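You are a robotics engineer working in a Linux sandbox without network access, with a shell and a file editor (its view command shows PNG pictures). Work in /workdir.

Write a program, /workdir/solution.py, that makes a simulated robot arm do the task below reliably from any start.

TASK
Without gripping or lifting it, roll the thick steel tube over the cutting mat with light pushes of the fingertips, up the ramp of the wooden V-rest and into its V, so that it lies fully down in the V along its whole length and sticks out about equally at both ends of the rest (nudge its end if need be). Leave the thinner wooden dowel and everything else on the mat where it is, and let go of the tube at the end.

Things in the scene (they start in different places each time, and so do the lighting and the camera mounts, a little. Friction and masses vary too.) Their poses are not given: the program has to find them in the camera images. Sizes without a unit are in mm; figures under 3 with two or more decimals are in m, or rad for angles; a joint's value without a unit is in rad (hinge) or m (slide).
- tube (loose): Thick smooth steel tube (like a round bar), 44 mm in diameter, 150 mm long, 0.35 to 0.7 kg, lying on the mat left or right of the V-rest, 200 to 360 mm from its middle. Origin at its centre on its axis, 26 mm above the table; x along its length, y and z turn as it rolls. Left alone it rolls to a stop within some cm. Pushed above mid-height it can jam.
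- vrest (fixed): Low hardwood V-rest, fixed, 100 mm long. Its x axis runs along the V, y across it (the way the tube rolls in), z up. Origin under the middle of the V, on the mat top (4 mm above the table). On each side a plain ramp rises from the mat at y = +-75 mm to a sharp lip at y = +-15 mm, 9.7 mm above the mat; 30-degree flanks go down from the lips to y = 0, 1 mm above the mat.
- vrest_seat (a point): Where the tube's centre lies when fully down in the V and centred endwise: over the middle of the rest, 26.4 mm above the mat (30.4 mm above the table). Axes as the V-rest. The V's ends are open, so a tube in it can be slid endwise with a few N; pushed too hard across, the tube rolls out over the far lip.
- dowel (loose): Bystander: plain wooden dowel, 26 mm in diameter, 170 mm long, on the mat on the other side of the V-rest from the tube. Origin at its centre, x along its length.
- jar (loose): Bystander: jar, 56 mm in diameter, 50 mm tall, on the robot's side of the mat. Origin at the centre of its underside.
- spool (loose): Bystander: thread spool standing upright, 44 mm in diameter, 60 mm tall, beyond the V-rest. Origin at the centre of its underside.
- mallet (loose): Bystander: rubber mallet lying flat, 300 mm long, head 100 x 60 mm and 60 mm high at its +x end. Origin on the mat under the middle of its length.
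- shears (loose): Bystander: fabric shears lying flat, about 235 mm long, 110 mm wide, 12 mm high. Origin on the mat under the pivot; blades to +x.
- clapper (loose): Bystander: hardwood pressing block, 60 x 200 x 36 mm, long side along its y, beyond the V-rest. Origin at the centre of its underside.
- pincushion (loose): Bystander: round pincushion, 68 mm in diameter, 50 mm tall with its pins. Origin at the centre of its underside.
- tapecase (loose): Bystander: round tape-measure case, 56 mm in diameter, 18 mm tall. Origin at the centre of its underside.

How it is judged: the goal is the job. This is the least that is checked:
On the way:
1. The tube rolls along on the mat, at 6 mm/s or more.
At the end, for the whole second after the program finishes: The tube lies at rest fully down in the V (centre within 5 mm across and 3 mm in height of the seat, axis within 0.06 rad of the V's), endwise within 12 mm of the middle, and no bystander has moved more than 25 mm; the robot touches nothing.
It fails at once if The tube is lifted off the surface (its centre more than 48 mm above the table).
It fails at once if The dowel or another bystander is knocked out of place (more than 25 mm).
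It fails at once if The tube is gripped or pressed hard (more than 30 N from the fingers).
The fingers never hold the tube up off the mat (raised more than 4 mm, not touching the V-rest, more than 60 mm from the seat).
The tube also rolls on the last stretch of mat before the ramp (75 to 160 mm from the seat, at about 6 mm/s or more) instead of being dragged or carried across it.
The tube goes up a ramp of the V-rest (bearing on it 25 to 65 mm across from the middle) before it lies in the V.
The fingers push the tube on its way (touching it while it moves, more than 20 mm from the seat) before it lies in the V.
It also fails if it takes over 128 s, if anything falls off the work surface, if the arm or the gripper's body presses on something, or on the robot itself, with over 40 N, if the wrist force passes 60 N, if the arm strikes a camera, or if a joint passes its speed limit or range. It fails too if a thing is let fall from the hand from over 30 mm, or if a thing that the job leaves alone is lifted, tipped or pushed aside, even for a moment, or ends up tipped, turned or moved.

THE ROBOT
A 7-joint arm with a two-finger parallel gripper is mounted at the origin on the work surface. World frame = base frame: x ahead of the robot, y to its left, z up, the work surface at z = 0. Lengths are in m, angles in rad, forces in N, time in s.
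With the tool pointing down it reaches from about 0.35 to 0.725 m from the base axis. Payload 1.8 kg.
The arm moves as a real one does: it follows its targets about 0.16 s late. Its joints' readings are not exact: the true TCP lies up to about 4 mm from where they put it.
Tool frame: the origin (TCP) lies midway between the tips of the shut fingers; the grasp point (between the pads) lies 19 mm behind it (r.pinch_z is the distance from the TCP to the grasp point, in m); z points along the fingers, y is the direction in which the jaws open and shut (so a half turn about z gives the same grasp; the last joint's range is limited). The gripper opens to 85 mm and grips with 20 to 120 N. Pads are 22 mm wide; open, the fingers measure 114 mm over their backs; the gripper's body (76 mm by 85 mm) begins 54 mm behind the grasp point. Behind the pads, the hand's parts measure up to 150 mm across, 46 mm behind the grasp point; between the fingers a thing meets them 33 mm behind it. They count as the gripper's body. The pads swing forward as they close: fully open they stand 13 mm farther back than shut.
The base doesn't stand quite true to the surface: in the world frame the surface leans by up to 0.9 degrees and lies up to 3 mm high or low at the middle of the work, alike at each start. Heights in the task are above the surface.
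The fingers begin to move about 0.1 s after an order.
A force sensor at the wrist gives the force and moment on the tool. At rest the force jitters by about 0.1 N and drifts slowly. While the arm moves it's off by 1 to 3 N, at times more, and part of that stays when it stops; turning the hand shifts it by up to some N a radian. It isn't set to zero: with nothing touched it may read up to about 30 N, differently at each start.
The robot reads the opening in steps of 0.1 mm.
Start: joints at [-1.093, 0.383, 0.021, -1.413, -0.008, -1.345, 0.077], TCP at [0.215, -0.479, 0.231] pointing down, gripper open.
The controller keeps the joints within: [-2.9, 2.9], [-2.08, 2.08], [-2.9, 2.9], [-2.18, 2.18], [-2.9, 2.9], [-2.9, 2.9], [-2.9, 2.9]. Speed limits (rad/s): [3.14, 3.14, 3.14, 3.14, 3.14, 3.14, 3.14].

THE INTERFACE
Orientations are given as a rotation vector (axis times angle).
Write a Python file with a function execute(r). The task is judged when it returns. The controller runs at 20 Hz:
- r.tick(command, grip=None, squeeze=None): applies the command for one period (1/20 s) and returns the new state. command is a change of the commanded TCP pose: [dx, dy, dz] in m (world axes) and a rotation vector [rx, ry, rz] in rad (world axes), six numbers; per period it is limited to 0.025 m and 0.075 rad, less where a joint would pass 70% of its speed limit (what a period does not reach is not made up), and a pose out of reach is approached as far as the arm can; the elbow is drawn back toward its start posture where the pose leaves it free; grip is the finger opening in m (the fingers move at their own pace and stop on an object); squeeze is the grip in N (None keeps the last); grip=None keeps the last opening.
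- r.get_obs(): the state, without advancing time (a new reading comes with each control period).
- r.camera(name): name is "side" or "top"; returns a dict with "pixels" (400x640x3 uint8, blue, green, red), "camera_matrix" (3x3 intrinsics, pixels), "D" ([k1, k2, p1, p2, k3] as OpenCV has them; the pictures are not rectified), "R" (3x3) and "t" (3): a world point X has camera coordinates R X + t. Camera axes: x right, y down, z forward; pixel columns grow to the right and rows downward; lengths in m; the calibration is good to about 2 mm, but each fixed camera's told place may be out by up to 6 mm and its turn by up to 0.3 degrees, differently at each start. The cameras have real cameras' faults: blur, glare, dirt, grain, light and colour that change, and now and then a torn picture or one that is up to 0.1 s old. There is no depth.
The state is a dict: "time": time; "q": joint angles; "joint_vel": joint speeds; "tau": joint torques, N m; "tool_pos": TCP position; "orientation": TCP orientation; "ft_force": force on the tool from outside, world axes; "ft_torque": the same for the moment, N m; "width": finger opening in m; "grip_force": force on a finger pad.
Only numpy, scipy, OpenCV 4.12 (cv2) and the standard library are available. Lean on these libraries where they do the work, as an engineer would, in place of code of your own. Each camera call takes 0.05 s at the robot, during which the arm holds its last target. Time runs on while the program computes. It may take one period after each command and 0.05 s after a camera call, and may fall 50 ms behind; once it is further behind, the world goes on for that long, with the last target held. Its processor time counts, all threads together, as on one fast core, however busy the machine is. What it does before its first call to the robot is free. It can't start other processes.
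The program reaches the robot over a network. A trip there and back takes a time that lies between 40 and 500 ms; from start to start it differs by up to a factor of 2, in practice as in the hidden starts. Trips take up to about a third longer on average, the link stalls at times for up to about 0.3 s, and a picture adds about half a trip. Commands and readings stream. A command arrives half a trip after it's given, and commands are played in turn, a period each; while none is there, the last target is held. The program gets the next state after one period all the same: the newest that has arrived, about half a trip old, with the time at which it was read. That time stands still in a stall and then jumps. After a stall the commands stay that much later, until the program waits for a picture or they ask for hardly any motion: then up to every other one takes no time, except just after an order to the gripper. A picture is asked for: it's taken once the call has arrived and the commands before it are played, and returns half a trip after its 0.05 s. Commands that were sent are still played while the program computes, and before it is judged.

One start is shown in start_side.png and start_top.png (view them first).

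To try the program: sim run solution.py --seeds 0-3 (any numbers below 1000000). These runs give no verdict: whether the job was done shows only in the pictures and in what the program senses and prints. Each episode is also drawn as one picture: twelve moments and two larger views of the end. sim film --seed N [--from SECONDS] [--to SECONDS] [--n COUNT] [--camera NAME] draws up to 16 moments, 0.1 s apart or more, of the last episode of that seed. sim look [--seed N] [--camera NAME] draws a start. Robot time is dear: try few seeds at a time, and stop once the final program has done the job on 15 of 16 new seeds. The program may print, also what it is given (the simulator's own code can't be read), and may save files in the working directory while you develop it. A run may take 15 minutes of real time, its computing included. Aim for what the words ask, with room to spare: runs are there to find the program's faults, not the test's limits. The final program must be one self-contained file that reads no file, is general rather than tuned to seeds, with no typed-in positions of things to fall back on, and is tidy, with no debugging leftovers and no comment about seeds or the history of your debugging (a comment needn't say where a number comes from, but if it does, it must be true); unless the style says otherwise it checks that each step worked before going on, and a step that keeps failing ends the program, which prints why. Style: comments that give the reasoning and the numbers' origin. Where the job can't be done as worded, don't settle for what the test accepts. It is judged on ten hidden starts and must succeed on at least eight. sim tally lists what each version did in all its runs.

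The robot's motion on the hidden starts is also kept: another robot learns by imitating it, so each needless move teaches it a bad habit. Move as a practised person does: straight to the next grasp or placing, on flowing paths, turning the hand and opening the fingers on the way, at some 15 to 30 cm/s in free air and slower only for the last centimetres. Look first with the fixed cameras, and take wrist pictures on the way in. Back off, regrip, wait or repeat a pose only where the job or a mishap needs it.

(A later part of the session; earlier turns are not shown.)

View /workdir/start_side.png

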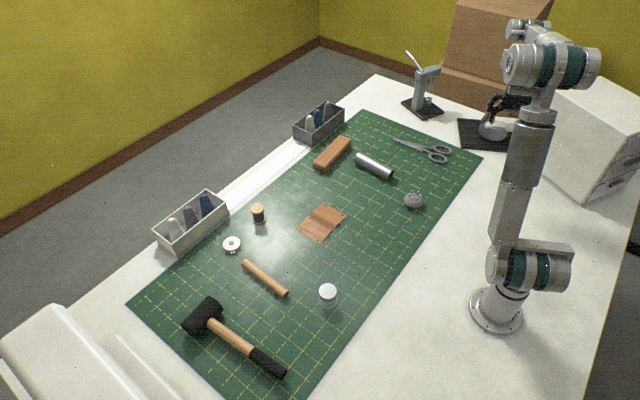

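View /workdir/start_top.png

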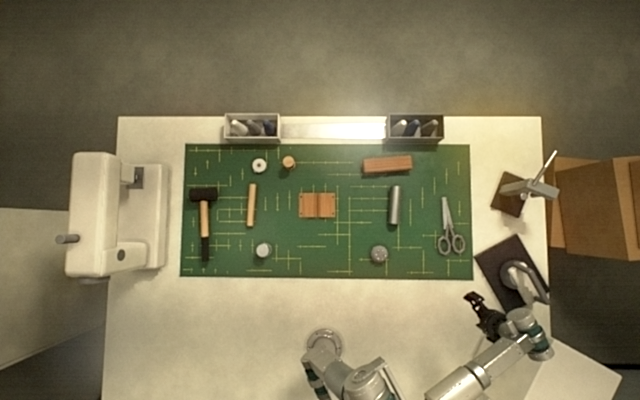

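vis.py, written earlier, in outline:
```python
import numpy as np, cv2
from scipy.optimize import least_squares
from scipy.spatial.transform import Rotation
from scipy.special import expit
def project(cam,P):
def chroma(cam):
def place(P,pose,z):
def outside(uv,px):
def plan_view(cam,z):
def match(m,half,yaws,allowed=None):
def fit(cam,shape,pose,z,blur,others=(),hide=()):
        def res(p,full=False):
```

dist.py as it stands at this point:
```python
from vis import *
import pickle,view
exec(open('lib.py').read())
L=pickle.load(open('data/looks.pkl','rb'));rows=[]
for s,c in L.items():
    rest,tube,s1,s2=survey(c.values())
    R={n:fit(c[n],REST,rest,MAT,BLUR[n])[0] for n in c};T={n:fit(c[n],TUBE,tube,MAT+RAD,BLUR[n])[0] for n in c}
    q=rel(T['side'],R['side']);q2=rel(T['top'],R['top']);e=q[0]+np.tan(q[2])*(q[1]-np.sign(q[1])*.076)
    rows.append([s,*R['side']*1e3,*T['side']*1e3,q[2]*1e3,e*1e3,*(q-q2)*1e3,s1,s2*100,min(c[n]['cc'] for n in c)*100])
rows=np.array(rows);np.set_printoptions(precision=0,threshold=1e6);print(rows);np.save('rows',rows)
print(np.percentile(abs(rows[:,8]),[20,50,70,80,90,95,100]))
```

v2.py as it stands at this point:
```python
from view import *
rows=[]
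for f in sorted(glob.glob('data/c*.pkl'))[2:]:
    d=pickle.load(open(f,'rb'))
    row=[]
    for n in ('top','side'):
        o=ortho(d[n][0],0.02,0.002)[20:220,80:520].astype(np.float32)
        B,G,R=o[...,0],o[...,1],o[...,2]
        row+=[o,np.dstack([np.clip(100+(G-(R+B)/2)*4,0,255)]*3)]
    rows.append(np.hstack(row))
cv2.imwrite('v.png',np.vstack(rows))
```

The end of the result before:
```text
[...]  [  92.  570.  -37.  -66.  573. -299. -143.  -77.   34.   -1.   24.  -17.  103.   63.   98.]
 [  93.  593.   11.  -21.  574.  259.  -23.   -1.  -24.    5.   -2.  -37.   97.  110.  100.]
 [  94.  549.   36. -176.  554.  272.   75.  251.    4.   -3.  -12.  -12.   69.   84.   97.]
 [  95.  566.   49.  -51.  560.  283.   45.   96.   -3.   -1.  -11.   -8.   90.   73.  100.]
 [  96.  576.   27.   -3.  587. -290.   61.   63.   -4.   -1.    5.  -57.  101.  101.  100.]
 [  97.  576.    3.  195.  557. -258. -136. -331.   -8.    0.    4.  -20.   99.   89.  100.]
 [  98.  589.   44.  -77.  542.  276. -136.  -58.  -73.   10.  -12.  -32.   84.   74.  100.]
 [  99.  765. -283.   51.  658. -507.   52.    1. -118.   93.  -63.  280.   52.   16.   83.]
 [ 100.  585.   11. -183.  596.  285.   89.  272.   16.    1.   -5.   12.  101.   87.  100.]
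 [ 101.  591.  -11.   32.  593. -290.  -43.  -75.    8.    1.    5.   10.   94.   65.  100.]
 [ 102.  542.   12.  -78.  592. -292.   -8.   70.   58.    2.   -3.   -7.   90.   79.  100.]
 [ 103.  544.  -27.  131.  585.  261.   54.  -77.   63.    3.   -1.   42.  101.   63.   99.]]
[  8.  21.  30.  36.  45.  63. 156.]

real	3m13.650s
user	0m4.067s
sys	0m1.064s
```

```bash
cd /workdir; python3 -c "
import cv2,numpy as np
im=[]
for s in (4,9,12,20,33,44,48,53,61,72,99,87):
    m=np.hstack([cv2.imread(f'looks/top_{s}.png')[80:330,160:490],cv2.imread(f'looks/side_{s}.png')[100:350,160:490]]);cv2.putText(m,str(s),(5,20),0,0.7,(0,0,255),2);im.append(m)
cv2.imwrite('v.png',np.vstack([np.hstack(im[i:i+3]) for i in range(0,12,3)]))"
```

View /workdir/v.png

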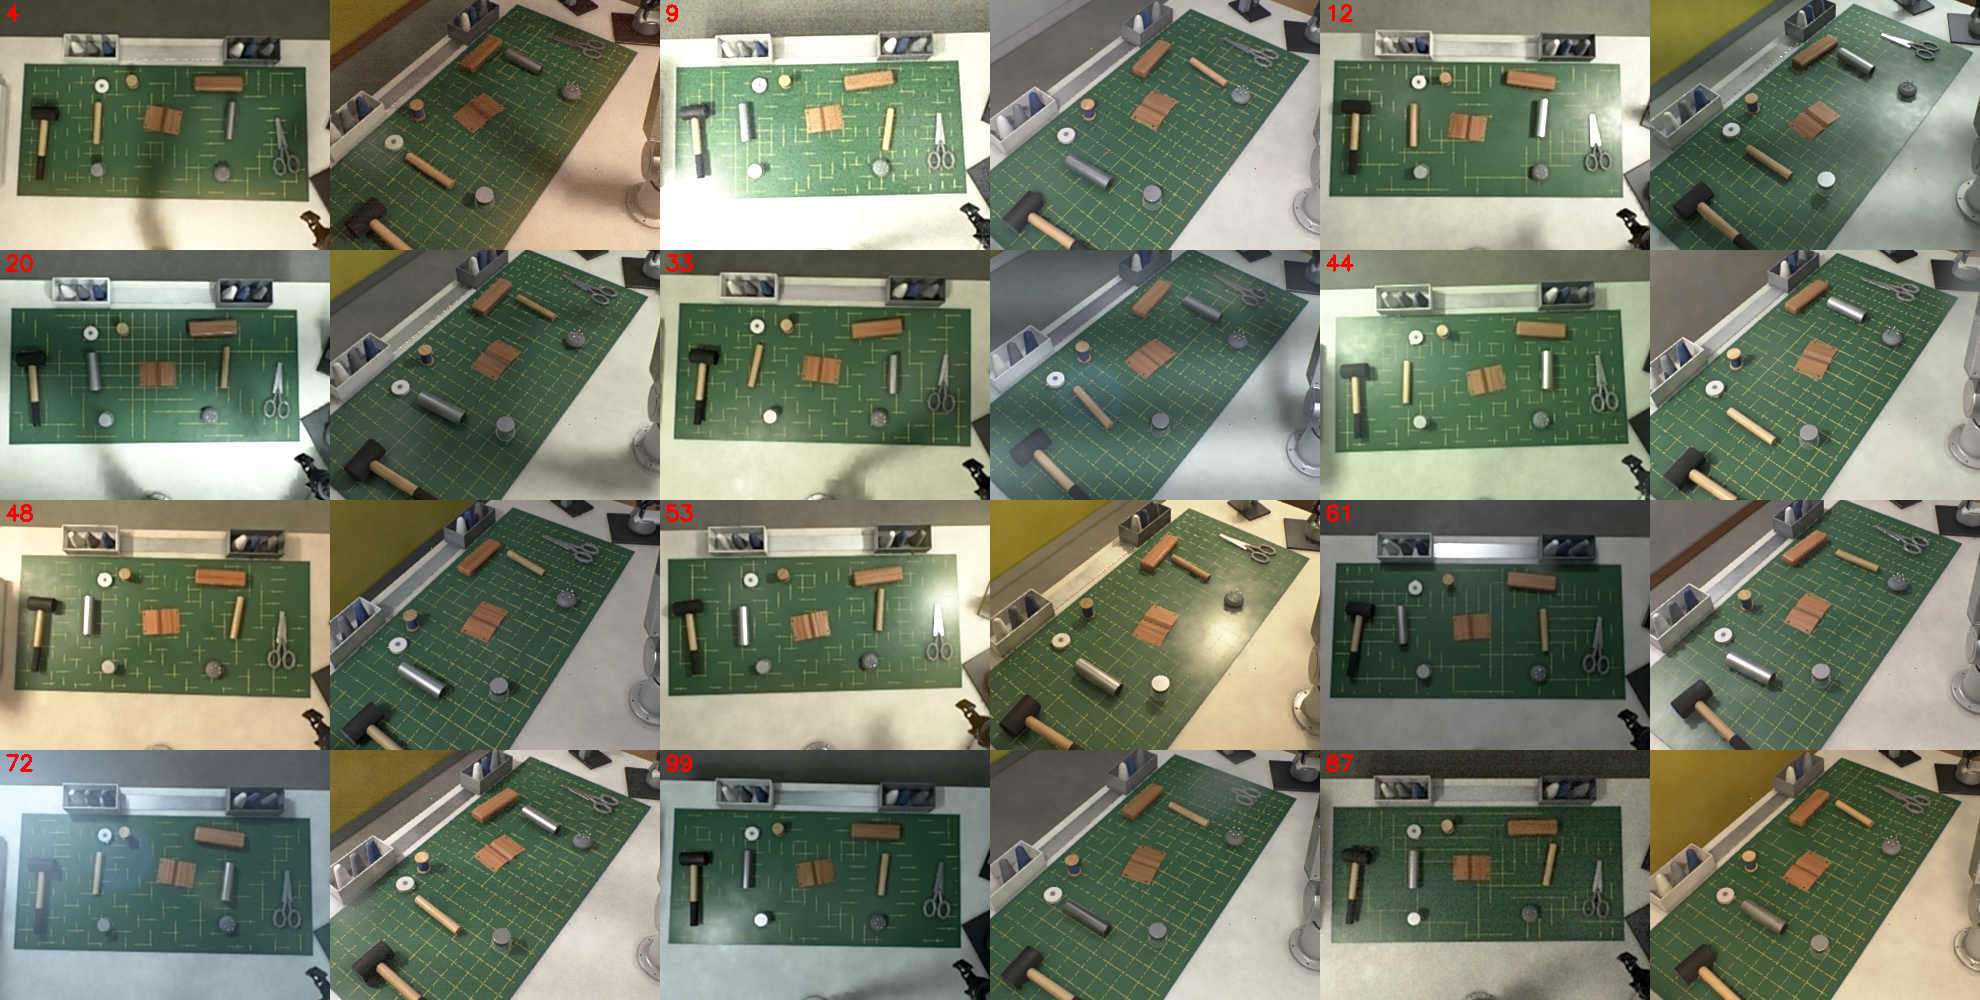

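```bash
cd /workdir; cat > clr.py <<'E'
from vis import *
import pickle
exec(open('lib.py').read())
L=pickle.load(open('data/looks.pkl','rb'));rows=[];ims=[]
def cyl(r,h): return np.array([[r*np.cos(a),r*np.sin(a),z] for z in(0,h) for a in np.linspace(0,6.28,16,endpoint=False)])
CL=np.array([[x,y,z] for x in(-.03,.03) for y in(-.1,.1) for z in(0,.036)])
X,Y=np.meshgrid(XS,YS,indexing='ij')
for s,c in L.items():
    c=c['top']
    if c['cc']<.985:continue
    rest,tube,s1,s2=survey([c])
    R=fit(c,REST,rest,MAT,1.2)[0];T=fit(c,TUBE,tube,MAT+RAD,1.2)[0]
    v=plan_view(c,.03)[...,0];o=[]
    for sh,half,box,pts in((cyl(.022,.06),(.02,.02),(X>.68)&(Y>.05)&(Y<.19),None),(cyl(.028,.018),(.025,.025),(X>.68)&(Y>.21)&(Y<.33),None),(CL,(.03,.1),(X>.68)&(Y<-.1)&(Y>-.4),1),(cyl(.028,.05),(.025,.025),(X<.45)&(Y>.1)&(Y<.35),None),(cyl(.034,.03),(.03,.03),(X<.45)&(Y<-.1)&(Y>-.35),None)):
        p=match(v,half,[0],box)[1];p=fit(c,sh,p,MAT,1.2)[0]
        P=place(sh,p,0)
        if pts: P=np.vstack([np.linspace(P[0],P[2],30),np.linspace(P[4],P[6],30)])
        q=np.array([rel(np.r_[k[:2],0],T) for k in P]);sg=np.sign(R[1]-T[1])
        m=(q[:,1]*sg>-.06)&(q[:,1]*sg<abs(R[1]-T[1]))
        o.append(abs(q[m,0]).min()-.075 if m.any() else .1)
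        if len(o)==1:sp=p
    rows.append([s,*R*1e3,*T*1e3,*sp[:2]*1e3,*np.array(o)*1e3])
rows=np.array(rows);np.set_printoptions(precision=0,threshold=1e6)
print(rows[np.argsort(rows[:,-5:].min(1))][:25]);print(len(rows),rows.min(0),rows.max(0))
E
python3 clr.py
```

```text
[[  18.  569.   28. -176.  608.  292.   12.  755.  160.   48.   20.  100.  111.  100.]
 [ 101.  600.   -9.   26.  600. -292.  -59.  749.  161.  100.  100.   21.  100.  108.]
 [  31.  602.  -51.  -31.  599. -296.  -88.  750.  112.  100.  100.   23.  100.  115.]
 [   6.  577.  -15.  -59.  610.  290.  -38.  748.  165.   46.   24.  100.  108.  100.]
 [  65.  546.    2. -114.  603.  291. -184.  750.  168.   70.   24.  100.  102.  100.]
 [  58.  567.   47. -127.  603.  267.  -88.  759.  153.   68.   24.  100.  105.  100.]
 [  26.  555.  -31.  102.  573.  264.  -70.  726.  127.   65.   27.  100.   89.  100.]
 [  13.  597.   37. -116.  597. -256. -109.  746.  165.  100.  100.   27.  100.  107.]
 [  96.  589.   24.  -20.  595. -297.  105.  748.  151.  100.  100.   27.  100.   94.]
 [ 100.  596.   10. -187.  608.  289.   73.  752.  161.   38.   29.  100.  122.  100.]
 [ 102.  556.    7.  -85.  601. -295.   -8.  748.  150.  100.  100.   29.  100.  113.]
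 [  82.  611.   32.  185.  599. -312.  -85.  755.  153.  100.  100.   31.  100.  119.]
 [   7.  585.   45. -120.  592. -281.   63.  760.  159.  100.  100.   33.  100.  101.]
 [  64.  602.    7.  -78.  599.  260.    0.  757.  161.   61.   38.  100.  120.  100.]
 [  30.  561.   -4.   34.  594.  308. -108.  757.  150.   82.   38.  100.   98.  100.]
 [  51.  597.  -17. -109.  590.  259.   53.  748.  177.   56.   40.  100.  111.  100.]
 [  23.  591.    5. -178.  585. -296.  -88.  762.  146.  100.  100.   40.  100.   91.]
 [  70.  566.   19.  176.  586. -301. -134.  746.  118.  100.  100.   41.  100.  101.]
 [  62.  583.   21.  -94.  591.  304.   94.  753.  159.   50.   43.  100.  114.  100.]
 [  12.  561.   36. -119.  597. -268. -105.  760.  126.  100.  100.   43.  100.  112.]
 [   4.  592.    8. -163.  589. -277.  -82.  751.  141.  100.  100.   43.  100.  105.]
 [  38.  575.  -26.   44.  600.  258.  -21.  753.  133.   59.   44.  100.  110.  100.]
 [   8.  561.   41.  112.  597.  270.  -22.  753.  144.   62.   44.  100.  117.  100.]
 [ 103.  548.  -17.  144.  583.  272.   24.  732.  185.   50.   45.  100.  104.  100.]
 [  41.  606.   27.  116.  599.  272.    2.  749.  160.   53.   45.  100.  110.  100.]]
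88 [   4.  542.  -57. -224.  539. -312. -184.  726.  101.   38.   20.   21.   49.   48.] [103. 611.  56. 201. 610. 372. 133. 763. 185. 125. 100. 100. 122. 119.]
```

```bash
cd /workdir; python3 -c "
import pickle,numpy as np
np.set_printoptions(precision=2,suppress=True,linewidth=160)
log,pics=pickle.load(open('data/e1.pkl','rb'))
print(pics[0][1]['tool_pos']*1e3,pics[0][1]['orientation']*1e3,pics[0][1]['q']*1e3)
for p,o in log[:110:4]: print(round(o['time'],2),p*1e3,(o['tool_pos']-p)*1e3,o['ft_force'])
for c,o in pics[1:]:
    p=min(log,key=lambda l:abs(l[1]['time']-o['time']))[0];print((o['tool_pos']-p)*1e3,o['orientation'])
"
```

```text
[ 220.23 -477.48  230.98] [-2638.11  1699.4     -6.33] [-1089.86   383.42    25.94 -1413.38    -4.83 -1343.02    80.18]
0.9 [ 220.98 -477.01  230.53] [-0.73 -0.46  0.44] [3.25 0.05 0.05]
1.07 [ 235.85 -472.64  225.15] [-15.62  -4.84   5.82] [ 3.13 -0.35  0.03]
1.29 [ 267.   -463.49  213.89] [-46.5  -13.89  17.15] [ 2.96 -0.22 -0.02]
1.5 [ 310.09 -450.83  198.31] [-76.2  -23.37  29.61] [ 2.59 -0.28 -0.76]
1.69 [ 360.77 -435.94  179.99] [-98.31 -30.55  37.54] [4.26 0.38 1.49]
1.89 [ 414.7  -420.09  160.49] [-110.04  -32.09   39.51] [ 3.66 -1.03 -1.71]
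2.08 [ 467.55 -404.56  141.38] [-114.51  -33.72   41.25] [2.   0.16 0.93]
2.3 [ 514.98 -390.63  124.23] [-103.62  -30.68   37.48] [ 4.73 -0.77  0.03]
2.49 [ 552.64 -379.56  110.61] [-88.74 -25.8   32.93] [ 2.44 -1.42 -0.57]
2.69 [ 576.19 -372.64  102.1 ] [-63.96 -19.07  24.43] [ 4.32 -0.45 -0.98]
2.88 [ 581.99 -370.94   99.29] [-33.76  -9.35  14.07] [ 3.25 -0.51 -0.47]
3.09 [ 581.99 -370.94   84.69] [-10.04  -1.8   19.59] [ 2.33 -0.27 -0.15]
3.27 [ 581.99 -370.94   58.33] [-5.56 -1.61 41.77] [ 3.25 -0.05  0.18]
3.5 [ 581.99 -370.94   29.61] [-2.92 -2.45 54.82] [ 2.64 -0.61  0.57]
3.69 [ 581.99 -370.94    7.95] [-3.57 -1.19 49.93] [3.7  0.02 0.6 ]
3.88 [ 581.99 -370.94    2.  ] [-3.71 -0.36 28.59] [3.11 0.04 0.06]
4.08 [ 581.99 -370.94    2.  ] [-4.28 -0.56  7.59] [ 3.19 -0.17 -0.08]
4.27 [ 581.99 -370.94    2.  ] [-4.77 -1.5   1.4 ] [ 3.71 -0.14  0.03]
4.49 [ 581.99 -370.94    2.  ] [-5.3  -2.4   0.89] [ 3.22 -0.21  0.38]
4.68 [ 581.99 -370.94    1.1 ] [-5.57 -2.65  1.64] [ 3.36 -0.28  0.31]
4.9 [ 581.99 -370.94   -0.1 ] [-5.11 -1.82  2.56] [ 2.88 -0.21  0.18]
5.09 [ 581.99 -370.94   -1.3 ] [-4.94 -1.65  2.89] [ 3.33 -0.5   0.2 ]
5.29 [ 581.99 -370.94   -2.5 ] [-4.93 -1.61  2.86] [ 3.38 -0.28 -0.07]
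5.49 [ 581.99 -370.94   -3.7 ] [-4.91 -1.59  2.86] [ 3.4  -0.37 -0.07]
5.68 [ 581.99 -370.94   -4.9 ] [-4.91 -1.58  2.92] [ 3.23 -0.31  0.22]
5.9 [ 581.99 -370.94   -6.1 ] [-4.9  -1.58  2.82] [ 2.97 -0.16  0.17]
6.1 [ 581.99 -370.94   -7.3 ] [-4.9  -1.58  2.82] [ 3.3  -0.44  0.15]
6.29 [ 581.99 -370.94   -8.5 ] [-4.9  -1.57  2.87] [ 3.16 -0.13  0.21]
[-4.49 -0.88  0.61] [ 2.04 -2.39 -0.01]
[-4.99 -1.69  0.53] [ 1.95 -2.46 -0.01]
[-4.95 -1.62  0.53] [ 1.87 -2.52 -0.01]
[-4.63 -0.55 -2.94] [ 1.78 -2.59 -0.01]
[-5.45 -1.01 -0.36] [ 2.21 -2.22 -0.01]
```

```bash
cd /workdir; cat > solution.py <<'E'
"""Roll the steel tube into the V-rest with the sides of the open fingers.

On the mat the tube rolls straight ahead wherever it is pushed, so it is not
steered. The hand follows it and turns square to the V on the way; on the ramp
the tube leans back on the two fingertips, and they and the V square it up. If
it then sticks out unequally, one finger hooks round the long end and draws it
to the middle. The fingers stay fully open throughout.

Units are m, rad, s and N. A pose on the mat is (x, y, yaw), the yaw being that
of the tube's axis or of the V. Heights are above the mat unless named z.
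"""
import cv2
import numpy as np
from scipy.optimize import least_squares
from scipy.spatial.transform import Rotation
from scipy.special import expit

# ---- Sizes from the task description ----
MAT_Z = 0.004
RADIUS, HALF_LENGTH = 0.022, 0.075      # of the tube
REST_HALF_LENGTH = 0.050
FOOT, LIP = 0.075, 0.015                # across from the middle of the V
LIP_HEIGHT, SEAT_HEIGHT = 0.0097, 0.0264
HALF_OPENING, HALF_PAD = 0.0425, 0.011
TIP_SETBACK = 0.013                     # open fingertips behind the TCP
PERIOD = 0.05

# ---- How the tube is pushed ----
# The tube's back rises as it rolls, so finger friction brakes it, the more so
# the higher the contact. Leaning the hand back by more than the ramp's slope
# (0.16 rad) keeps the contact low even there. It also takes the wrist out of
# the top camera's line of sight.
LEAN = 0.2
PUSH_HEIGHT = 0.009     # fingertips: 7 mm clear at the heel, 6 mm under the contact
GAP = 0.018             # left before a push: camera error (10 mm) plus arm error (4 mm)
PUSH_END = -0.006       # across; past the lip the tube drops in on its own
HOOK_TURN = 0.6         # keeps the idle finger 85 sin 0.6 - 22 = 26 mm from the tube
HOOK_HEIGHT = 0.020     # fingertips above the lips, knuckles above the tube
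FORCE_LIMIT = 15.0      # half of the 30 N allowed, since readings arrive late

# ---- Speeds ----
FREE, NEAR, ROLLING, CLIMBING, NUDGING = 0.30, 0.12, 0.10, 0.05, 0.035
ACCELERATION = 0.6

# ---- When the job is done: inside the task's limits by the cameras' error ----
ENDWISE_OK, ACROSS_OK, SKEW_OK = 0.006, 0.0045, 0.05
TRIES = 3


class Failure(Exception):
    """A step went wrong and trying again did not help."""


# ---------------------------------------------------------------- geometry

def axes(yaw):
    """Unit vectors along and across a thing with this yaw."""
    c, s = np.cos(yaw), np.sin(yaw)
    return np.array([c, s]), np.array([-s, c])


def relative(pose, frame):
    """Endwise offset, offset across and skew of a pose in a frame."""
    along, across = axes(frame[2])
    d = pose[:2] - frame[:2]
    return np.array([d @ along, d @ across, pose[2] - frame[2]])


def placed(points, pose, height):
    return Rotation.from_euler("z", pose[2]).apply(points) + [pose[0], pose[1], MAT_Z + height]


def box(xs, ys, zs):
    return np.array([[x, y, z] for x in xs for y in ys for z in zs], float)


CIRCLE = np.array([axes(a)[0] for a in np.linspace(0, 2 * np.pi, 20, endpoint=False)])
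TUBE_SHAPE = np.array([[x, *(RADIUS * c)] for x in (-HALF_LENGTH, HALF_LENGTH) for c in CIRCLE])
REST_SHAPE = np.vstack([box((-REST_HALF_LENGTH, REST_HALF_LENGTH), (-y, y), (z,))
                        for y, z in ((FOOT, 0.0), (LIP, LIP_HEIGHT))])


def rest_points(rest):
    return placed(REST_SHAPE, rest, 0.0)


def tube_points(tube, rest):
    """Rims of the tube, at the height that the mat, ramp or V gives it there."""
    height = np.interp(abs(relative(tube, rest)[1]), [0, LIP, FOOT],
                       [SEAT_HEIGHT, LIP_HEIGHT + RADIUS, RADIUS])
    return placed(TUBE_SHAPE, tube, height)


# ------------------------------------------------------------------ vision

# Colour is smeared more than brightness, most in the top camera (edge widths in pixels).
BLUR = {"top": 1.2, "side": 0.7}

# Plan-view grid over the part of the table that the arm can work on.
CELL = 0.004
GRID = np.stack(np.meshgrid(np.arange(0.35, 0.76, CELL), np.arange(-0.5, 0.5, CELL),
                            indexing="ij"), axis=-1)


class View:
    """One picture, reduced to colour without brightness.

    The steel's brightness runs from black to white and the mat has glare and
    shadows, but the steel is always grey, the mat green and the rest red-brown.
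    """

    def __init__(self, name, picture, shift=(0.0, 0.0), occluders=()):
        self.name, self.picture = name, picture
        self.shift = np.array([*shift, 0.0])    # where this camera sees things, minus where they are
        b, g, r = cv2.split(picture["pixels"].astype(np.float32))
        self.colour = np.dstack([r - g, (r + g) / 2 - b])
        self.clear = np.ones(g.shape, np.uint8)
        for points in occluders:
            cv2.fillConvexPoly(self.clear, cv2.convexHull(self.project(points).round().astype(np.int32)), 0)

    def project(self, points):
        p = self.picture
        return cv2.projectPoints(points.reshape(-1, 3) + self.shift, cv2.Rodrigues(p["R"])[0],
                                 p["t"], p["camera_matrix"], p["D"])[0][:, 0]

    def plan(self, height):
        """Colour and visibility on the grid, for things at this height."""
        points = np.dstack([GRID, np.full(GRID.shape[:2], MAT_Z + height)])
        uv = self.project(points).reshape(GRID.shape).astype(np.float32)
        return (cv2.remap(self.colour, uv, None, cv2.INTER_LINEAR),
                cv2.remap(self.clear, uv, None, cv2.INTER_NEAREST))

    def outside(self, points, pixels):
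        """How far the pixels lie outside the outline of a convex body (negative inside)."""
        uv = self.project(points)
        hull = uv[cv2.convexHull(uv.astype(np.float32), returnPoints=False)[:, 0]]
        edges = np.roll(hull, -1, axis=0) - hull
        normals = edges[:, ::-1] * [1, -1] / np.linalg.norm(edges, axis=1, keepdims=True)
        return (pixels @ normals.T - (normals * hull).sum(axis=1)).max(axis=1)

    def cover(self, points, pixels):
        """Share of each pixel's colour that comes from the body."""
        return expit(-self.outside(points, pixels) / BLUR[self.name])


class Patch:
    """The pixels on and round a body, explained as body, rest and smoothly shaded mat."""

    def __init__(self, view, points, backdrop):
        self.view = view
        uv = view.project(points)
        low = np.maximum(uv.min(axis=0) - 8, 0).astype(int)
        high = np.minimum(uv.max(axis=0) + 8, view.clear.shape[::-1]).astype(int)
        pixels = np.mgrid[low[0]:high[0], low[1]:high[1]].reshape(2, -1).T
        distance = view.outside(points, pixels)
        clear = view.clear[pixels[:, 1], pixels[:, 0]] > 0
        self.visible = clear[distance < 0].mean()
        self.pixels = pixels[clear & (distance < 7)]
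        self.colour = view.colour[self.pixels[:, 1], self.pixels[:, 0]]
        self.mat = np.column_stack([np.ones(len(self.pixels)), (self.pixels - uv.mean(axis=0)) / 30])
        self.backdrop = [view.cover(b, self.pixels) for b in backdrop]
        self.weights = np.ones((len(self.pixels), 1))

    def explain(self, points):
        """Colour errors with the body at these points, and its contrast with the mat."""
        body = self.view.cover(points, self.pixels)
        layers = np.column_stack([body, self.mat] + [b * (1 - body) for b in self.backdrop])
        colours = np.linalg.lstsq(layers * self.weights, self.colour * self.weights, rcond=None)[0]
        return self.colour - layers @ colours, np.linalg.norm(colours[0])

    def reweigh(self, points):
        """Discount dirt, shadows and neighbours (Cauchy weights); return contrast over noise."""
        errors, contrast = self.explain(points)
        size = np.linalg.norm(errors, axis=1, keepdims=True)
        noise = np.median(size) + 1.0       # one grey level, so that a whited-out patch counts for nothing
        self.weights = 1 / np.hypot(size, 2 * noise) / BLUR[self.view.name]
        return contrast / noise


def fit_outline(views, shape, pose, backdrop=()):
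    """Refine a pose until shape(pose) matches the pictures; None if the body isn't there.

    A view counts if a quarter of the body shows. True fits stand out from the
    noise by a factor of 3 or more in at least one view, bare mat by about 1.
    """
    for _ in range(4):
        patches = [Patch(v, shape(pose), backdrop) for v in views]
        patches = [p for p in patches if p.visible > 0.25]
        if not patches:
            return None
        for patch in patches:
            patch.reweigh(shape(pose))
        start, reach = pose, np.array([0.02, 0.02, 0.2])    # about the patch's margin

        def errors(step):
            points = shape(start + step * reach)
            return np.concatenate([(p.explain(points)[0] * p.weights).ravel() for p in patches] + [step])

        step = least_squares(errors, np.zeros(3), bounds=(-1, 1), max_nfev=5, ftol=1e-3).x
        pose = start + step * reach
        if np.abs(step).max() < 0.03:
            break
    return pose if max(p.reweigh(shape(pose)) for p in patches) > 3 else None


def best_rectangle(evidence, half_size, allowed=True):
    """Pose of the rectangle on the grid that stands out most from a 20 mm border round it."""
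    offsets = np.moveaxis(np.mgrid[-28:29, -28:29], 0, -1) * CELL
    candidates = []
    for yaw in np.linspace(-0.5, 0.5, 11):
        distance = (np.abs(offsets @ np.transpose(axes(yaw))) - half_size).max(axis=-1)
        inside, border = distance < 0, (distance >= 0) & (distance < 0.02)
        kernel = inside / inside.sum() - border / border.sum()
        score = np.where(allowed, cv2.filter2D(evidence.astype(np.float32), -1, kernel), -np.inf)
        cell = np.unravel_index(score.argmax(), score.shape)
        candidates.append((score[cell], *GRID[cell], yaw))
    return np.array(max(candidates)[1:])


class Eyes:
    """Finds the rest once, and the tube as often as asked."""

    def __init__(self, r):
        self.r = r
        self.rest = None
        self.shifts = {}

    def survey(self):
        """Find the rest and return the tube's pose, from the same pair of pictures."""
        for _ in range(TRIES):
            pictures = {name: self.r.camera(name) for name in BLUR}
            if self.find_rest([View(name, p) for name, p in pictures.items()]):
                tube = self.search([View(name, p, self.shifts[name]) for name, p in pictures.items()])
                if tube is not None:
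                    return tube
        raise Failure("cannot find the " + ("V-rest" if self.rest is None else "tube"))

    def find_rest(self, views):
        redness = sum(v.plan(LIP_HEIGHT / 2)[0][..., 0] for v in views)
        guess = best_rectangle(redness, (REST_HALF_LENGTH, FOOT))
        poses = [fit_outline([v], rest_points, guess) for v in views]
        # Each camera may be out by 12 mm (6 mm and 0.3 degrees); more means a spoilt picture.
        if any(p is None for p in poses) or np.any(np.abs(poses[0] - poses[1]) > [0.024, 0.024, 0.06]):
            return False
        # Their mean is the best guess. Shifting both cameras onto it takes their
        # errors out of all that is later measured from the rest.
        self.rest = np.mean(poses, axis=0)
        self.shifts = {v.name: p[:2] - self.rest[:2] for v, p in zip(views, poses)}
        return True

    def search(self, views):
        """The tube is the only grey bar in the lane that leads to the rest."""
        grey, seen = 0.0, 1e-6
        for view in views:
            colour, clear = view.plan(RADIUS)
            mat = np.linalg.norm(np.median(colour[clear > 0], axis=0))
            grey = grey + clear * np.maximum(1 - np.linalg.norm(colour, axis=-1) / mat, 0)
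            seen = seen + clear
        offset = GRID - self.rest[:2]
        # It starts up to 360 mm from the rest; the shears and mallet lie farther out.
        lane = (np.linalg.norm(offset, axis=-1) < 0.38) & (np.abs(offset[..., 0]) < 0.11)
        return self.fit_tube(views, best_rectangle(grey / seen, (HALF_LENGTH, RADIUS), lane))

    def fit_tube(self, views, guess):
        return fit_outline(views, lambda p: tube_points(p, self.rest), guess, [rest_points(self.rest)])

    def tube(self, occluders, expected=None):
        """Take new pictures and find the tube, first where it is expected."""
        for _ in range(TRIES):
            views = [View(name, self.r.camera(name), shift, occluders) for name, shift in self.shifts.items()]
            tube = None if expected is None else self.fit_tube(views, expected)
            if tube is None:
                tube = self.search(views)
            if tube is not None:
                return tube
        raise Failure("lost sight of the tube")


# ------------------------------------------------------------------ motion

# A hand pose is (x, y, z) midway between the open fingertips, the yaw of the
# jaws' axis, and the x and y parts of a rotation vector that leans the hand.
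DOWN = Rotation.from_matrix([[0, -1, 0], [-1, 0, 0], [0, 0, -1]])
METRIC = np.array([1, 1, 1, 0.25, 0.25, 0.25])  # m per rad: 1.2 rad/s at most, of 1.5 allowed

# Bodies in the tool frame, measured from the fingertips, that hold the fingers,
# the knuckles, the gripper's body and the wrist with some 8 mm to spare.
HAND_SHAPES = [np.vstack([box((-0.019, 0.019), (s * 0.035, s * 0.060), (0.008,)),
                          box((-0.027, 0.027), (s * 0.010, s * 0.083), (-0.045, -0.10))]) for s in (-1, 1)]
HAND_SHAPES += [np.array([[*(radius * c), -z] for z in span for c in CIRCLE])
                for radius, span in ((0.050, (0.055, 0.25)), (0.072, (0.24, 0.33)))]


def hand_pose(xy, height, yaw, lean):
    # The mat as the arm's readings have it, from touching it at four places
    # (within 0.2 mm of this plane). The base leans alike at each start.
    mat_z = 0.0052 + 0.0087 * (xy[0] - 0.55) + 0.0008 * xy[1]
    return np.array([*xy, mat_z + height, yaw, *lean])


def tool_frame(pose):
    rotation = Rotation.from_rotvec([*pose[4:], 0]) * Rotation.from_euler("z", pose[3]) * DOWN
    return pose[:3] + rotation.apply([0, 0, TIP_SETBACK]), rotation


def trajectory(start, legs):
    """One hand pose per period along legs of (pose, speed, radius of the corner at that pose)."""
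    corners = [start * METRIC] + [leg[0] * METRIC for leg in legs]
    u = np.linspace(0, 1, 40)[:, None]
    points, limits = [corners[0]], [legs[0][1]]
    for before, corner, after, leg, following in zip(corners, corners[1:], corners[2:], legs, legs[1:]):
        a, b = (corner + (p - corner) * min(0.5, leg[2] / (np.linalg.norm(p - corner) + 1e-9))
                for p in (before, after))
        points += list((1 - u) ** 2 * a + 2 * u * (1 - u) * corner + u ** 2 * b)
        limits += list(np.linspace(leg[1], following[1], len(u)))
    points, limits = np.array(points + [corners[-1]]), limits + [legs[-1][1]]

    length = np.r_[0, np.cumsum(np.linalg.norm(np.diff(points, axis=0), axis=1))]
    s, ds = np.linspace(0, length[-1], max(int(length[-1] / 0.001), 10), retstep=True)
    path = np.column_stack([np.interp(s, length, column) for column in points.T])
    # Bound the acceleration round corners and along the path, from rest to rest.
    curvature = np.linalg.norm(np.gradient(np.gradient(path, ds, axis=0), ds, axis=0), axis=1)
    v2 = np.minimum(np.interp(s, length, limits) ** 2, ACCELERATION / (curvature + 1e-9))
    v2[[0, -1]] = 0
    gain = 2 * ACCELERATION * s
    v2 = np.minimum.accumulate(v2 - gain) + gain
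    v2 = np.minimum.accumulate((v2 + gain)[::-1])[::-1] - gain
    v = np.sqrt(np.maximum(v2, 0))
    t = np.r_[0, np.cumsum(2 * ds / (v[1:] + v[:-1]))]
    ticks = np.linspace(0, t[-1], int(t[-1] / PERIOD) + 2)[1:]
    return np.column_stack([np.interp(ticks, t, column) for column in path.T]) / METRIC


class Arm:
    """Keeps track of the commanded hand pose and watches the wrist force."""

    def __init__(self, r):
        self.r = r
        state = r.get_obs()
        rotation = Rotation.from_rotvec(state["orientation"])
        lean_x, lean_y, yaw = (rotation * DOWN.inv()).as_rotvec()
        tips = state["tool_pos"] - rotation.apply([0, 0, TIP_SETBACK])
        self.pose = np.array([*tips, yaw, lean_x, lean_y])
        self.force_zero = state["ft_force"]

    def follow(self, legs, guarded=True):
        """Move through the legs without stopping; False if cut short by a hard contact."""
        for pose in trajectory(self.pose, legs):
            (p0, r0), (p1, r1) = tool_frame(self.pose), tool_frame(pose)
            state = self.r.tick(np.r_[p1 - p0, (r1 * r0.inv()).as_rotvec()])
            self.pose = pose
            if guarded and np.linalg.norm(state["ft_force"] - self.force_zero) > FORCE_LIMIT:
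                print("Stopped: the fingers met too much resistance.")
                return False
        return True

    def settle(self):
        """Let the arm, 0.16 s behind its target, catch up before a picture."""
        for _ in range(3):
            self.r.tick(np.zeros(6))

    def occluders(self):
        """Convex bodies that hold the hand, the wrist and the forearm."""
        rotation = tool_frame(self.pose)[1]
        bodies = [self.pose[:3] + rotation.apply(shape) for shape in HAND_SHAPES]
        wrist = bodies[-1].mean(axis=0)
        elbow = wrist * [0.4, 0.4, 1] + [0, 0, 0.15]    # the forearm rises back towards the base
        ring = np.column_stack([0.045 * CIRCLE, np.zeros(len(CIRCLE))])
        return bodies + [np.vstack([wrist + ring, elbow + ring])]


# -------------------------------------------------------------------- task

def descent_to(pose):
    """Legs that come down on a pose from above the tallest bystander (60 mm)."""
    return [(pose + [0, 0, 0.11, 0, 0, 0], FREE, 0.07),
            (pose + [0, 0, 0.03, 0, 0, 0], FREE, 0.0),
            (pose, NEAR, 0.010)]


class Job:
    def __init__(self, r):
        r.tick(np.zeros(6))     # the readings settle on the controller's target during the pictures
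        self.eyes = Eyes(r)
        self.tube = self.eyes.survey()
        self.rest = self.eyes.rest
        self.arm = Arm(r)
        self.way = 1.0          # +1 if the tube rolls in along the rest's y axis, -1 if against it

    def errors(self):
        """The tube's endwise offset, its progress across (negative before the seat) and its skew."""
        return relative(self.tube, self.rest) * [1, self.way, 1]

    def in_v(self):
        return abs(self.errors()[1]) < LIP / 2

    def done(self):
        return bool(np.all(np.abs(self.errors()) < [ENDWISE_OK, ACROSS_OK, SKEW_OK]))

    def point(self, endwise, progress):
        along, across = axes(self.rest[2])
        return self.rest[:2] + endwise * along + self.way * progress * across

    def lean(self, yaw):
        return self.way * LEAN * axes(yaw)[0]

    def look(self, expected):
        self.arm.settle()
        self.tube = self.eyes.tube(self.arm.occluders(), expected)
        print("Tube endwise %.1f mm, across %.1f mm, skew %.3f rad." % tuple(self.errors() * [1e3, 1e3, 1]))

    def pushing(self, endwise, progress, skew=0.0):
        """Hand pose in which both fingers touch the back of a tube that lies there."""
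        yaw = self.rest[2] + skew
        behind = (RADIUS + HALF_PAD - (RADIUS - PUSH_HEIGHT) * np.sin(LEAN)) / np.cos(LEAN)
        ramp = np.interp(progress - behind + HALF_PAD, [-FOOT, -LIP], [0, LIP_HEIGHT])
        xy = self.point(endwise, progress) - behind * self.way * axes(yaw)[1]
        return hand_pose(xy, PUSH_HEIGHT + ramp, yaw, self.lean(yaw))

    def hooking(self, end, endwise, progress):
        """Hand pose with one pad's inner edge at that point, for the tube's end (+1 or -1).

        The hand is turned so that the other finger stays beside the tube. A hook
        needs less reach at the far end than a push with shut fingers would.
        """
        yaw = self.rest[2] + end * self.way * HOOK_TURN
        jaws, forward = axes(yaw)
        edge = end * HALF_OPENING * jaws + self.way * HALF_PAD * forward
        return hand_pose(self.point(endwise, progress) - edge, HOOK_HEIGHT, yaw, self.lean(self.rest[2]))

    def roll_in(self):
        """Roll the tube from where it lies into the V; False if the fingers were blocked."""
        self.way = -np.sign(relative(self.tube, self.rest)[1])
        endwise, progress, skew = self.errors()

        def track(p):
            """Endwise offset of the straight-rolling tube; from the ramp's foot on it runs square."""
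            return endwise - self.way * np.tan(skew) * (min(p, -FOOT) - progress)

        # The hand is square and slow before a skewed tube's leading end meets the ramp.
        start = progress - GAP
        run_up = max(-FOOT - 0.03, start + 0.01)
        foot = self.pushing(track(run_up), run_up)
        legs = descent_to(self.pushing(track(start), start, skew)) + [(foot, ROLLING, 0.02)]
        if run_up < -FOOT + RADIUS:
            legs.append((self.pushing(track(0), -FOOT + RADIUS), CLIMBING, 0.01))
        push_end = PUSH_END
        for _ in range(TRIES):
            if not self.arm.follow(legs + [(self.pushing(track(0), push_end), CLIMBING, 0.0)]):
                break
            # Look before letting go: a tube short of the lip would run back down.
            self.look(np.array([*self.point(track(0), PUSH_END), self.rest[2]]))
            if self.errors()[1] > -LIP / 2:
                return True
            legs, push_end = [], push_end + min(PUSH_END - self.errors()[1], LIP)
        if relative(self.arm.pose[[0, 1, 3]], self.rest)[1] * self.way > run_up - RADIUS - HALF_PAD:
            self.arm.follow([(foot, NUDGING, 0.0)], guarded=False)      # ease it back down the ramp
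        return False

    def centre(self, from_above):
        """Draw the tube along the V by its long end."""
        endwise, progress, skew = self.errors()
        end = np.sign(endwise)
        clear = endwise + end * (HALF_LENGTH + GAP)
        ready = self.hooking(end, clear, progress + end * self.way * skew * HALF_LENGTH)
        if from_above:
            legs = descent_to(ready)
        else:
            # Run along behind the tube, then swing the leading finger round its end.
            beside = self.pushing(clear - end * HALF_OPENING, progress - GAP)
            legs = [(beside, NEAR, 0.02), (ready, NEAR, 0.008)]
        # Aim a little short: more can be added from here, less only from the other end.
        stop = HALF_LENGTH + 0.001
        for _ in range(TRIES):
            if not self.arm.follow(legs + [(self.hooking(end, end * stop, 0.0), NUDGING, 0.0)]):
                break
            self.look(self.rest)
            remaining = end * self.errors()[0]
            if remaining < ENDWISE_OK - 0.001 or not self.in_v():
                break
            legs, stop = [], stop - remaining
        return end

    def let_go(self, end=0.0):
        """Come off the tube (and off its end, if hooked), then rise clear of the cameras' view."""
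        along, across = axes(self.rest[2])
        off = end * along if end else -self.way * across
        first = self.arm.pose + [*(0.010 * off), 0.004, 0, 0, 0]
        last = first + [*(-0.03 * self.way * across), 0.09, 0, 0, 0]
        self.arm.follow([(first, NEAR, 0.008), (last, FREE, 0.0)], guarded=False)
        self.look(self.tube)

    def run(self):
        for _ in range(TRIES):
            end = 0.0
            if self.in_v():
                end = self.centre(from_above=True)
            elif self.roll_in() and self.in_v() and abs(self.errors()[0]) > ENDWISE_OK - 0.001:
                end = self.centre(from_above=False)
            self.let_go(end)
            if self.done():
                return
        raise Failure("the tube is still not seated and centred after %d tries" % TRIES)


def execute(r):
    try:
        Job(r).run()
        print("The tube lies centred in the V.")
    except Failure as failure:
        print("Giving up:", failure)
E
cat > wrap.py <<'E'

_exec=execute
def execute(r):
    import pickle
    class W:
        log=[];pics=[]
        def tick(s,c,**k): o=r.tick(c,**k);s.log.append((c,o));return o
        def get_obs(s): return r.get_obs()
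        def camera(s,n): p=r.camera(n);s.pics.append((n,p,r.get_obs()));return p
    w=W();L=[];J=[]
    ol=Job.look
    def look(s,e):
        ol(s,e);L.append((len(w.pics),s.arm.occluders(),s.tube.copy(),e));print('   t',r.get_obs()['time'])
    Job.look=look
    oi=Job.__init__
    def init(s,r_):
        oi(s,r_);J.append(s);L.append((len(w.pics),[],s.tube.copy(),None));q=relative(s.tube,s.rest)
        print('rest',s.rest.round(3),'tube',s.tube.round(3),'skew %.2f pred %.0f'%(q[2],1e3*(q[0]+np.tan(q[2])*(q[1]-np.sign(q[1])*.075))),'shift',(s.eyes.shifts['top']*1e3).round(1))
    Job.__init__=init
    _exec(w);s=J[0]
    print('cmd-read',((tool_frame(s.arm.pose)[0]-r.get_obs()['tool_pos'])*1e3).round(1))
    pickle.dump((w.log,w.pics,L,s.rest,s.eyes.shifts,s.way),open('data/r_%03d_%03d.pkl'%(round(s.rest[0]*1e3),round(abs(s.rest[1])*1e3)),'wb'))
E
cat > off.py <<'E'
from solution import *
import pickle,glob,time
np.set_printoptions(precision=1,suppress=True)
for f in sorted(glob.glob('data/c*.pkl')):
    d=pickle.load(open(f,'rb'))
    class R:
        def camera(s,n): return d[n][0]
    t=time.process_time();e=Eyes(R());tb=e.survey();print(f,e.rest*1e3,tb*1e3,time.process_time()-t)
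class R:
    n=0
    def camera(s,n): return d[n][0]
    def get_obs(s): return d['obs']
    def tick(s,c): s.n+=1;print(s.n,c*1e3,np.linalg.norm(c[:3])*2e4//1) if s.n%4==0 else 0;return d['obs']
j=Job(R());j.look=lambda e:setattr(j,'tube',j.rest+[.03,0,0]);j.roll_in()
E
python3 off.py
```

```text
data/c0_988.pkl [548.  -29.9  29. ] [ 588.4 -312.2  -83.9] 0.13907113299999996
data/c1_750.pkl [567.5  48.9 183.8] [ 569.6 -304.9  -28.6] 0.11472018500000014
data/c2_101.pkl [ 564.6  -17.  -160.2] [ 567.1 -268.2 -120.9] 0.11118455300000019
data/c3_933.pkl [ 579.   -21.4 -194.8] [ 572.8 -251.3   42.6] 0.10207523899999993
data/c4_49.pkl [ 549.3   -1.2 -195.7] [551.1 305.5 -98.6] 0.11230042299999998
data/c5_115.pkl [ 564.6   26.8 -170.4] [600.5 289.1   4.6] 0.12199753699999993
data/c6_715.pkl [550.5  12.2 -69.9] [583.2 313.4  34.7] 0.114946714
data/c7_655.pkl [595.3 -14.2 105.1] [586.2 308.5 101.5] 0.10164415900000012
4 [ 1.5  3.4 -0.5 -0.8 -0.1 -1.3] 73.0
8 [ 3.8  8.7 -1.2 -2.1 -0.2 -3.4] 191.0
12 [ 5.8 13.5 -1.9 -3.2 -0.3 -5.3] 296.0
16 [ 5.8 13.5 -1.9 -3.2 -0.4 -5.3] 296.0
20 [ 5.8 13.5 -1.9 -3.2 -0.5 -5.3] 296.0
24 [ 5.8 13.5 -1.9 -3.2 -0.5 -5.3] 296.0
28 [ 5.8 13.5 -1.9 -3.2 -0.6 -5.3] 296.0
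32 [ 5.8 13.5 -1.9 -3.2 -0.7 -5.2] 296.0
36 [ 5.8 13.5 -1.9 -3.2 -0.7 -5.2] 296.0
40 [ 5.8 13.5 -1.9 -3.2 -0.8 -5.2] 296.0
44 [ 5.8 13.5 -1.9 -3.1 -0.9 -5.2] 296.0
48 [ 5.8 13.5 -1.9 -3.1 -0.9 -5.2] 296.0
52 [ 5.8 13.5 -1.9 -3.1 -1.  -5.2] 296.0
56 [ 5.8 13.5 -1.9 -3.1 -1.1 -5.2] 296.0
60 [ 5.8 13.5 -1.9 -3.1 -1.1 -5.2] 296.0
64 [ 5.5 12.6 -2.1 -2.9 -1.1 -4.8] 278.0
68 [ 3.1  7.2 -5.  -1.7 -0.7 -2.8] 186.0
72 [ 0.7  1.6 -7.2 -0.4 -0.2 -0.6] 147.0
76 [ 0.   0.  -8.8  0.   0.   0. ] 175.0
80 [ 0.  0. -6.  0.  0.  0.] 119.0
84 [ 0.3 -3.1 -1.6  0.   0.   0. ] 70.0
88 [ 0.5 -4.9  0.   0.   0.   0.1] 99.0
92 [ 0.5 -4.9  0.   0.   0.   0.1] 99.0
96 [ 0.5 -4.9  0.   0.   0.   0.1] 99.0
100 [ 0.5 -4.9  0.   0.   0.   0.1] 99.0
104 [ 0.5 -4.9  0.   0.   0.   0.1] 99.0
108 [ 0.5 -4.9  0.  -0.  -0.   0.1] 99.0
112 [ 0.5 -4.9  0.  -0.  -0.   0.1] 99.0
116 [ 0.5 -4.9  0.  -0.  -0.   0.1] 99.0
120 [ 0.5 -4.9  0.  -0.  -0.   0.1] 99.0
124 [ 0.5 -4.9  0.  -0.  -0.   0.1] 99.0
128 [ 0.5 -4.5  0.  -0.  -0.   0.1] 90.0
132 [ 0.4 -3.5  0.  -0.  -0.   0. ] 70.0
136 [ 0.3 -2.7  0.  -0.  -0.   0. ] 55.0
140 [ 0.3 -2.5  0.   0.   0.   0. ] 49.0
144 [ 0.3 -2.5  0.   0.   0.   0. ] 49.0
148 [ 0.3 -2.5  0.1  0.   0.   0. ] 49.0
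152 [ 0.3 -2.5  0.3  0.   0.   0. ] 49.0
156 [ 0.3 -2.4  0.4  0.   0.   0. ] 49.0
160 [ 0.3 -2.4  0.4  0.   0.   0. ] 49.0
164 [ 0.3 -2.4  0.4  0.   0.   0. ] 49.0
168 [ 0.3 -2.4  0.4  0.   0.   0. ] 49.0
```

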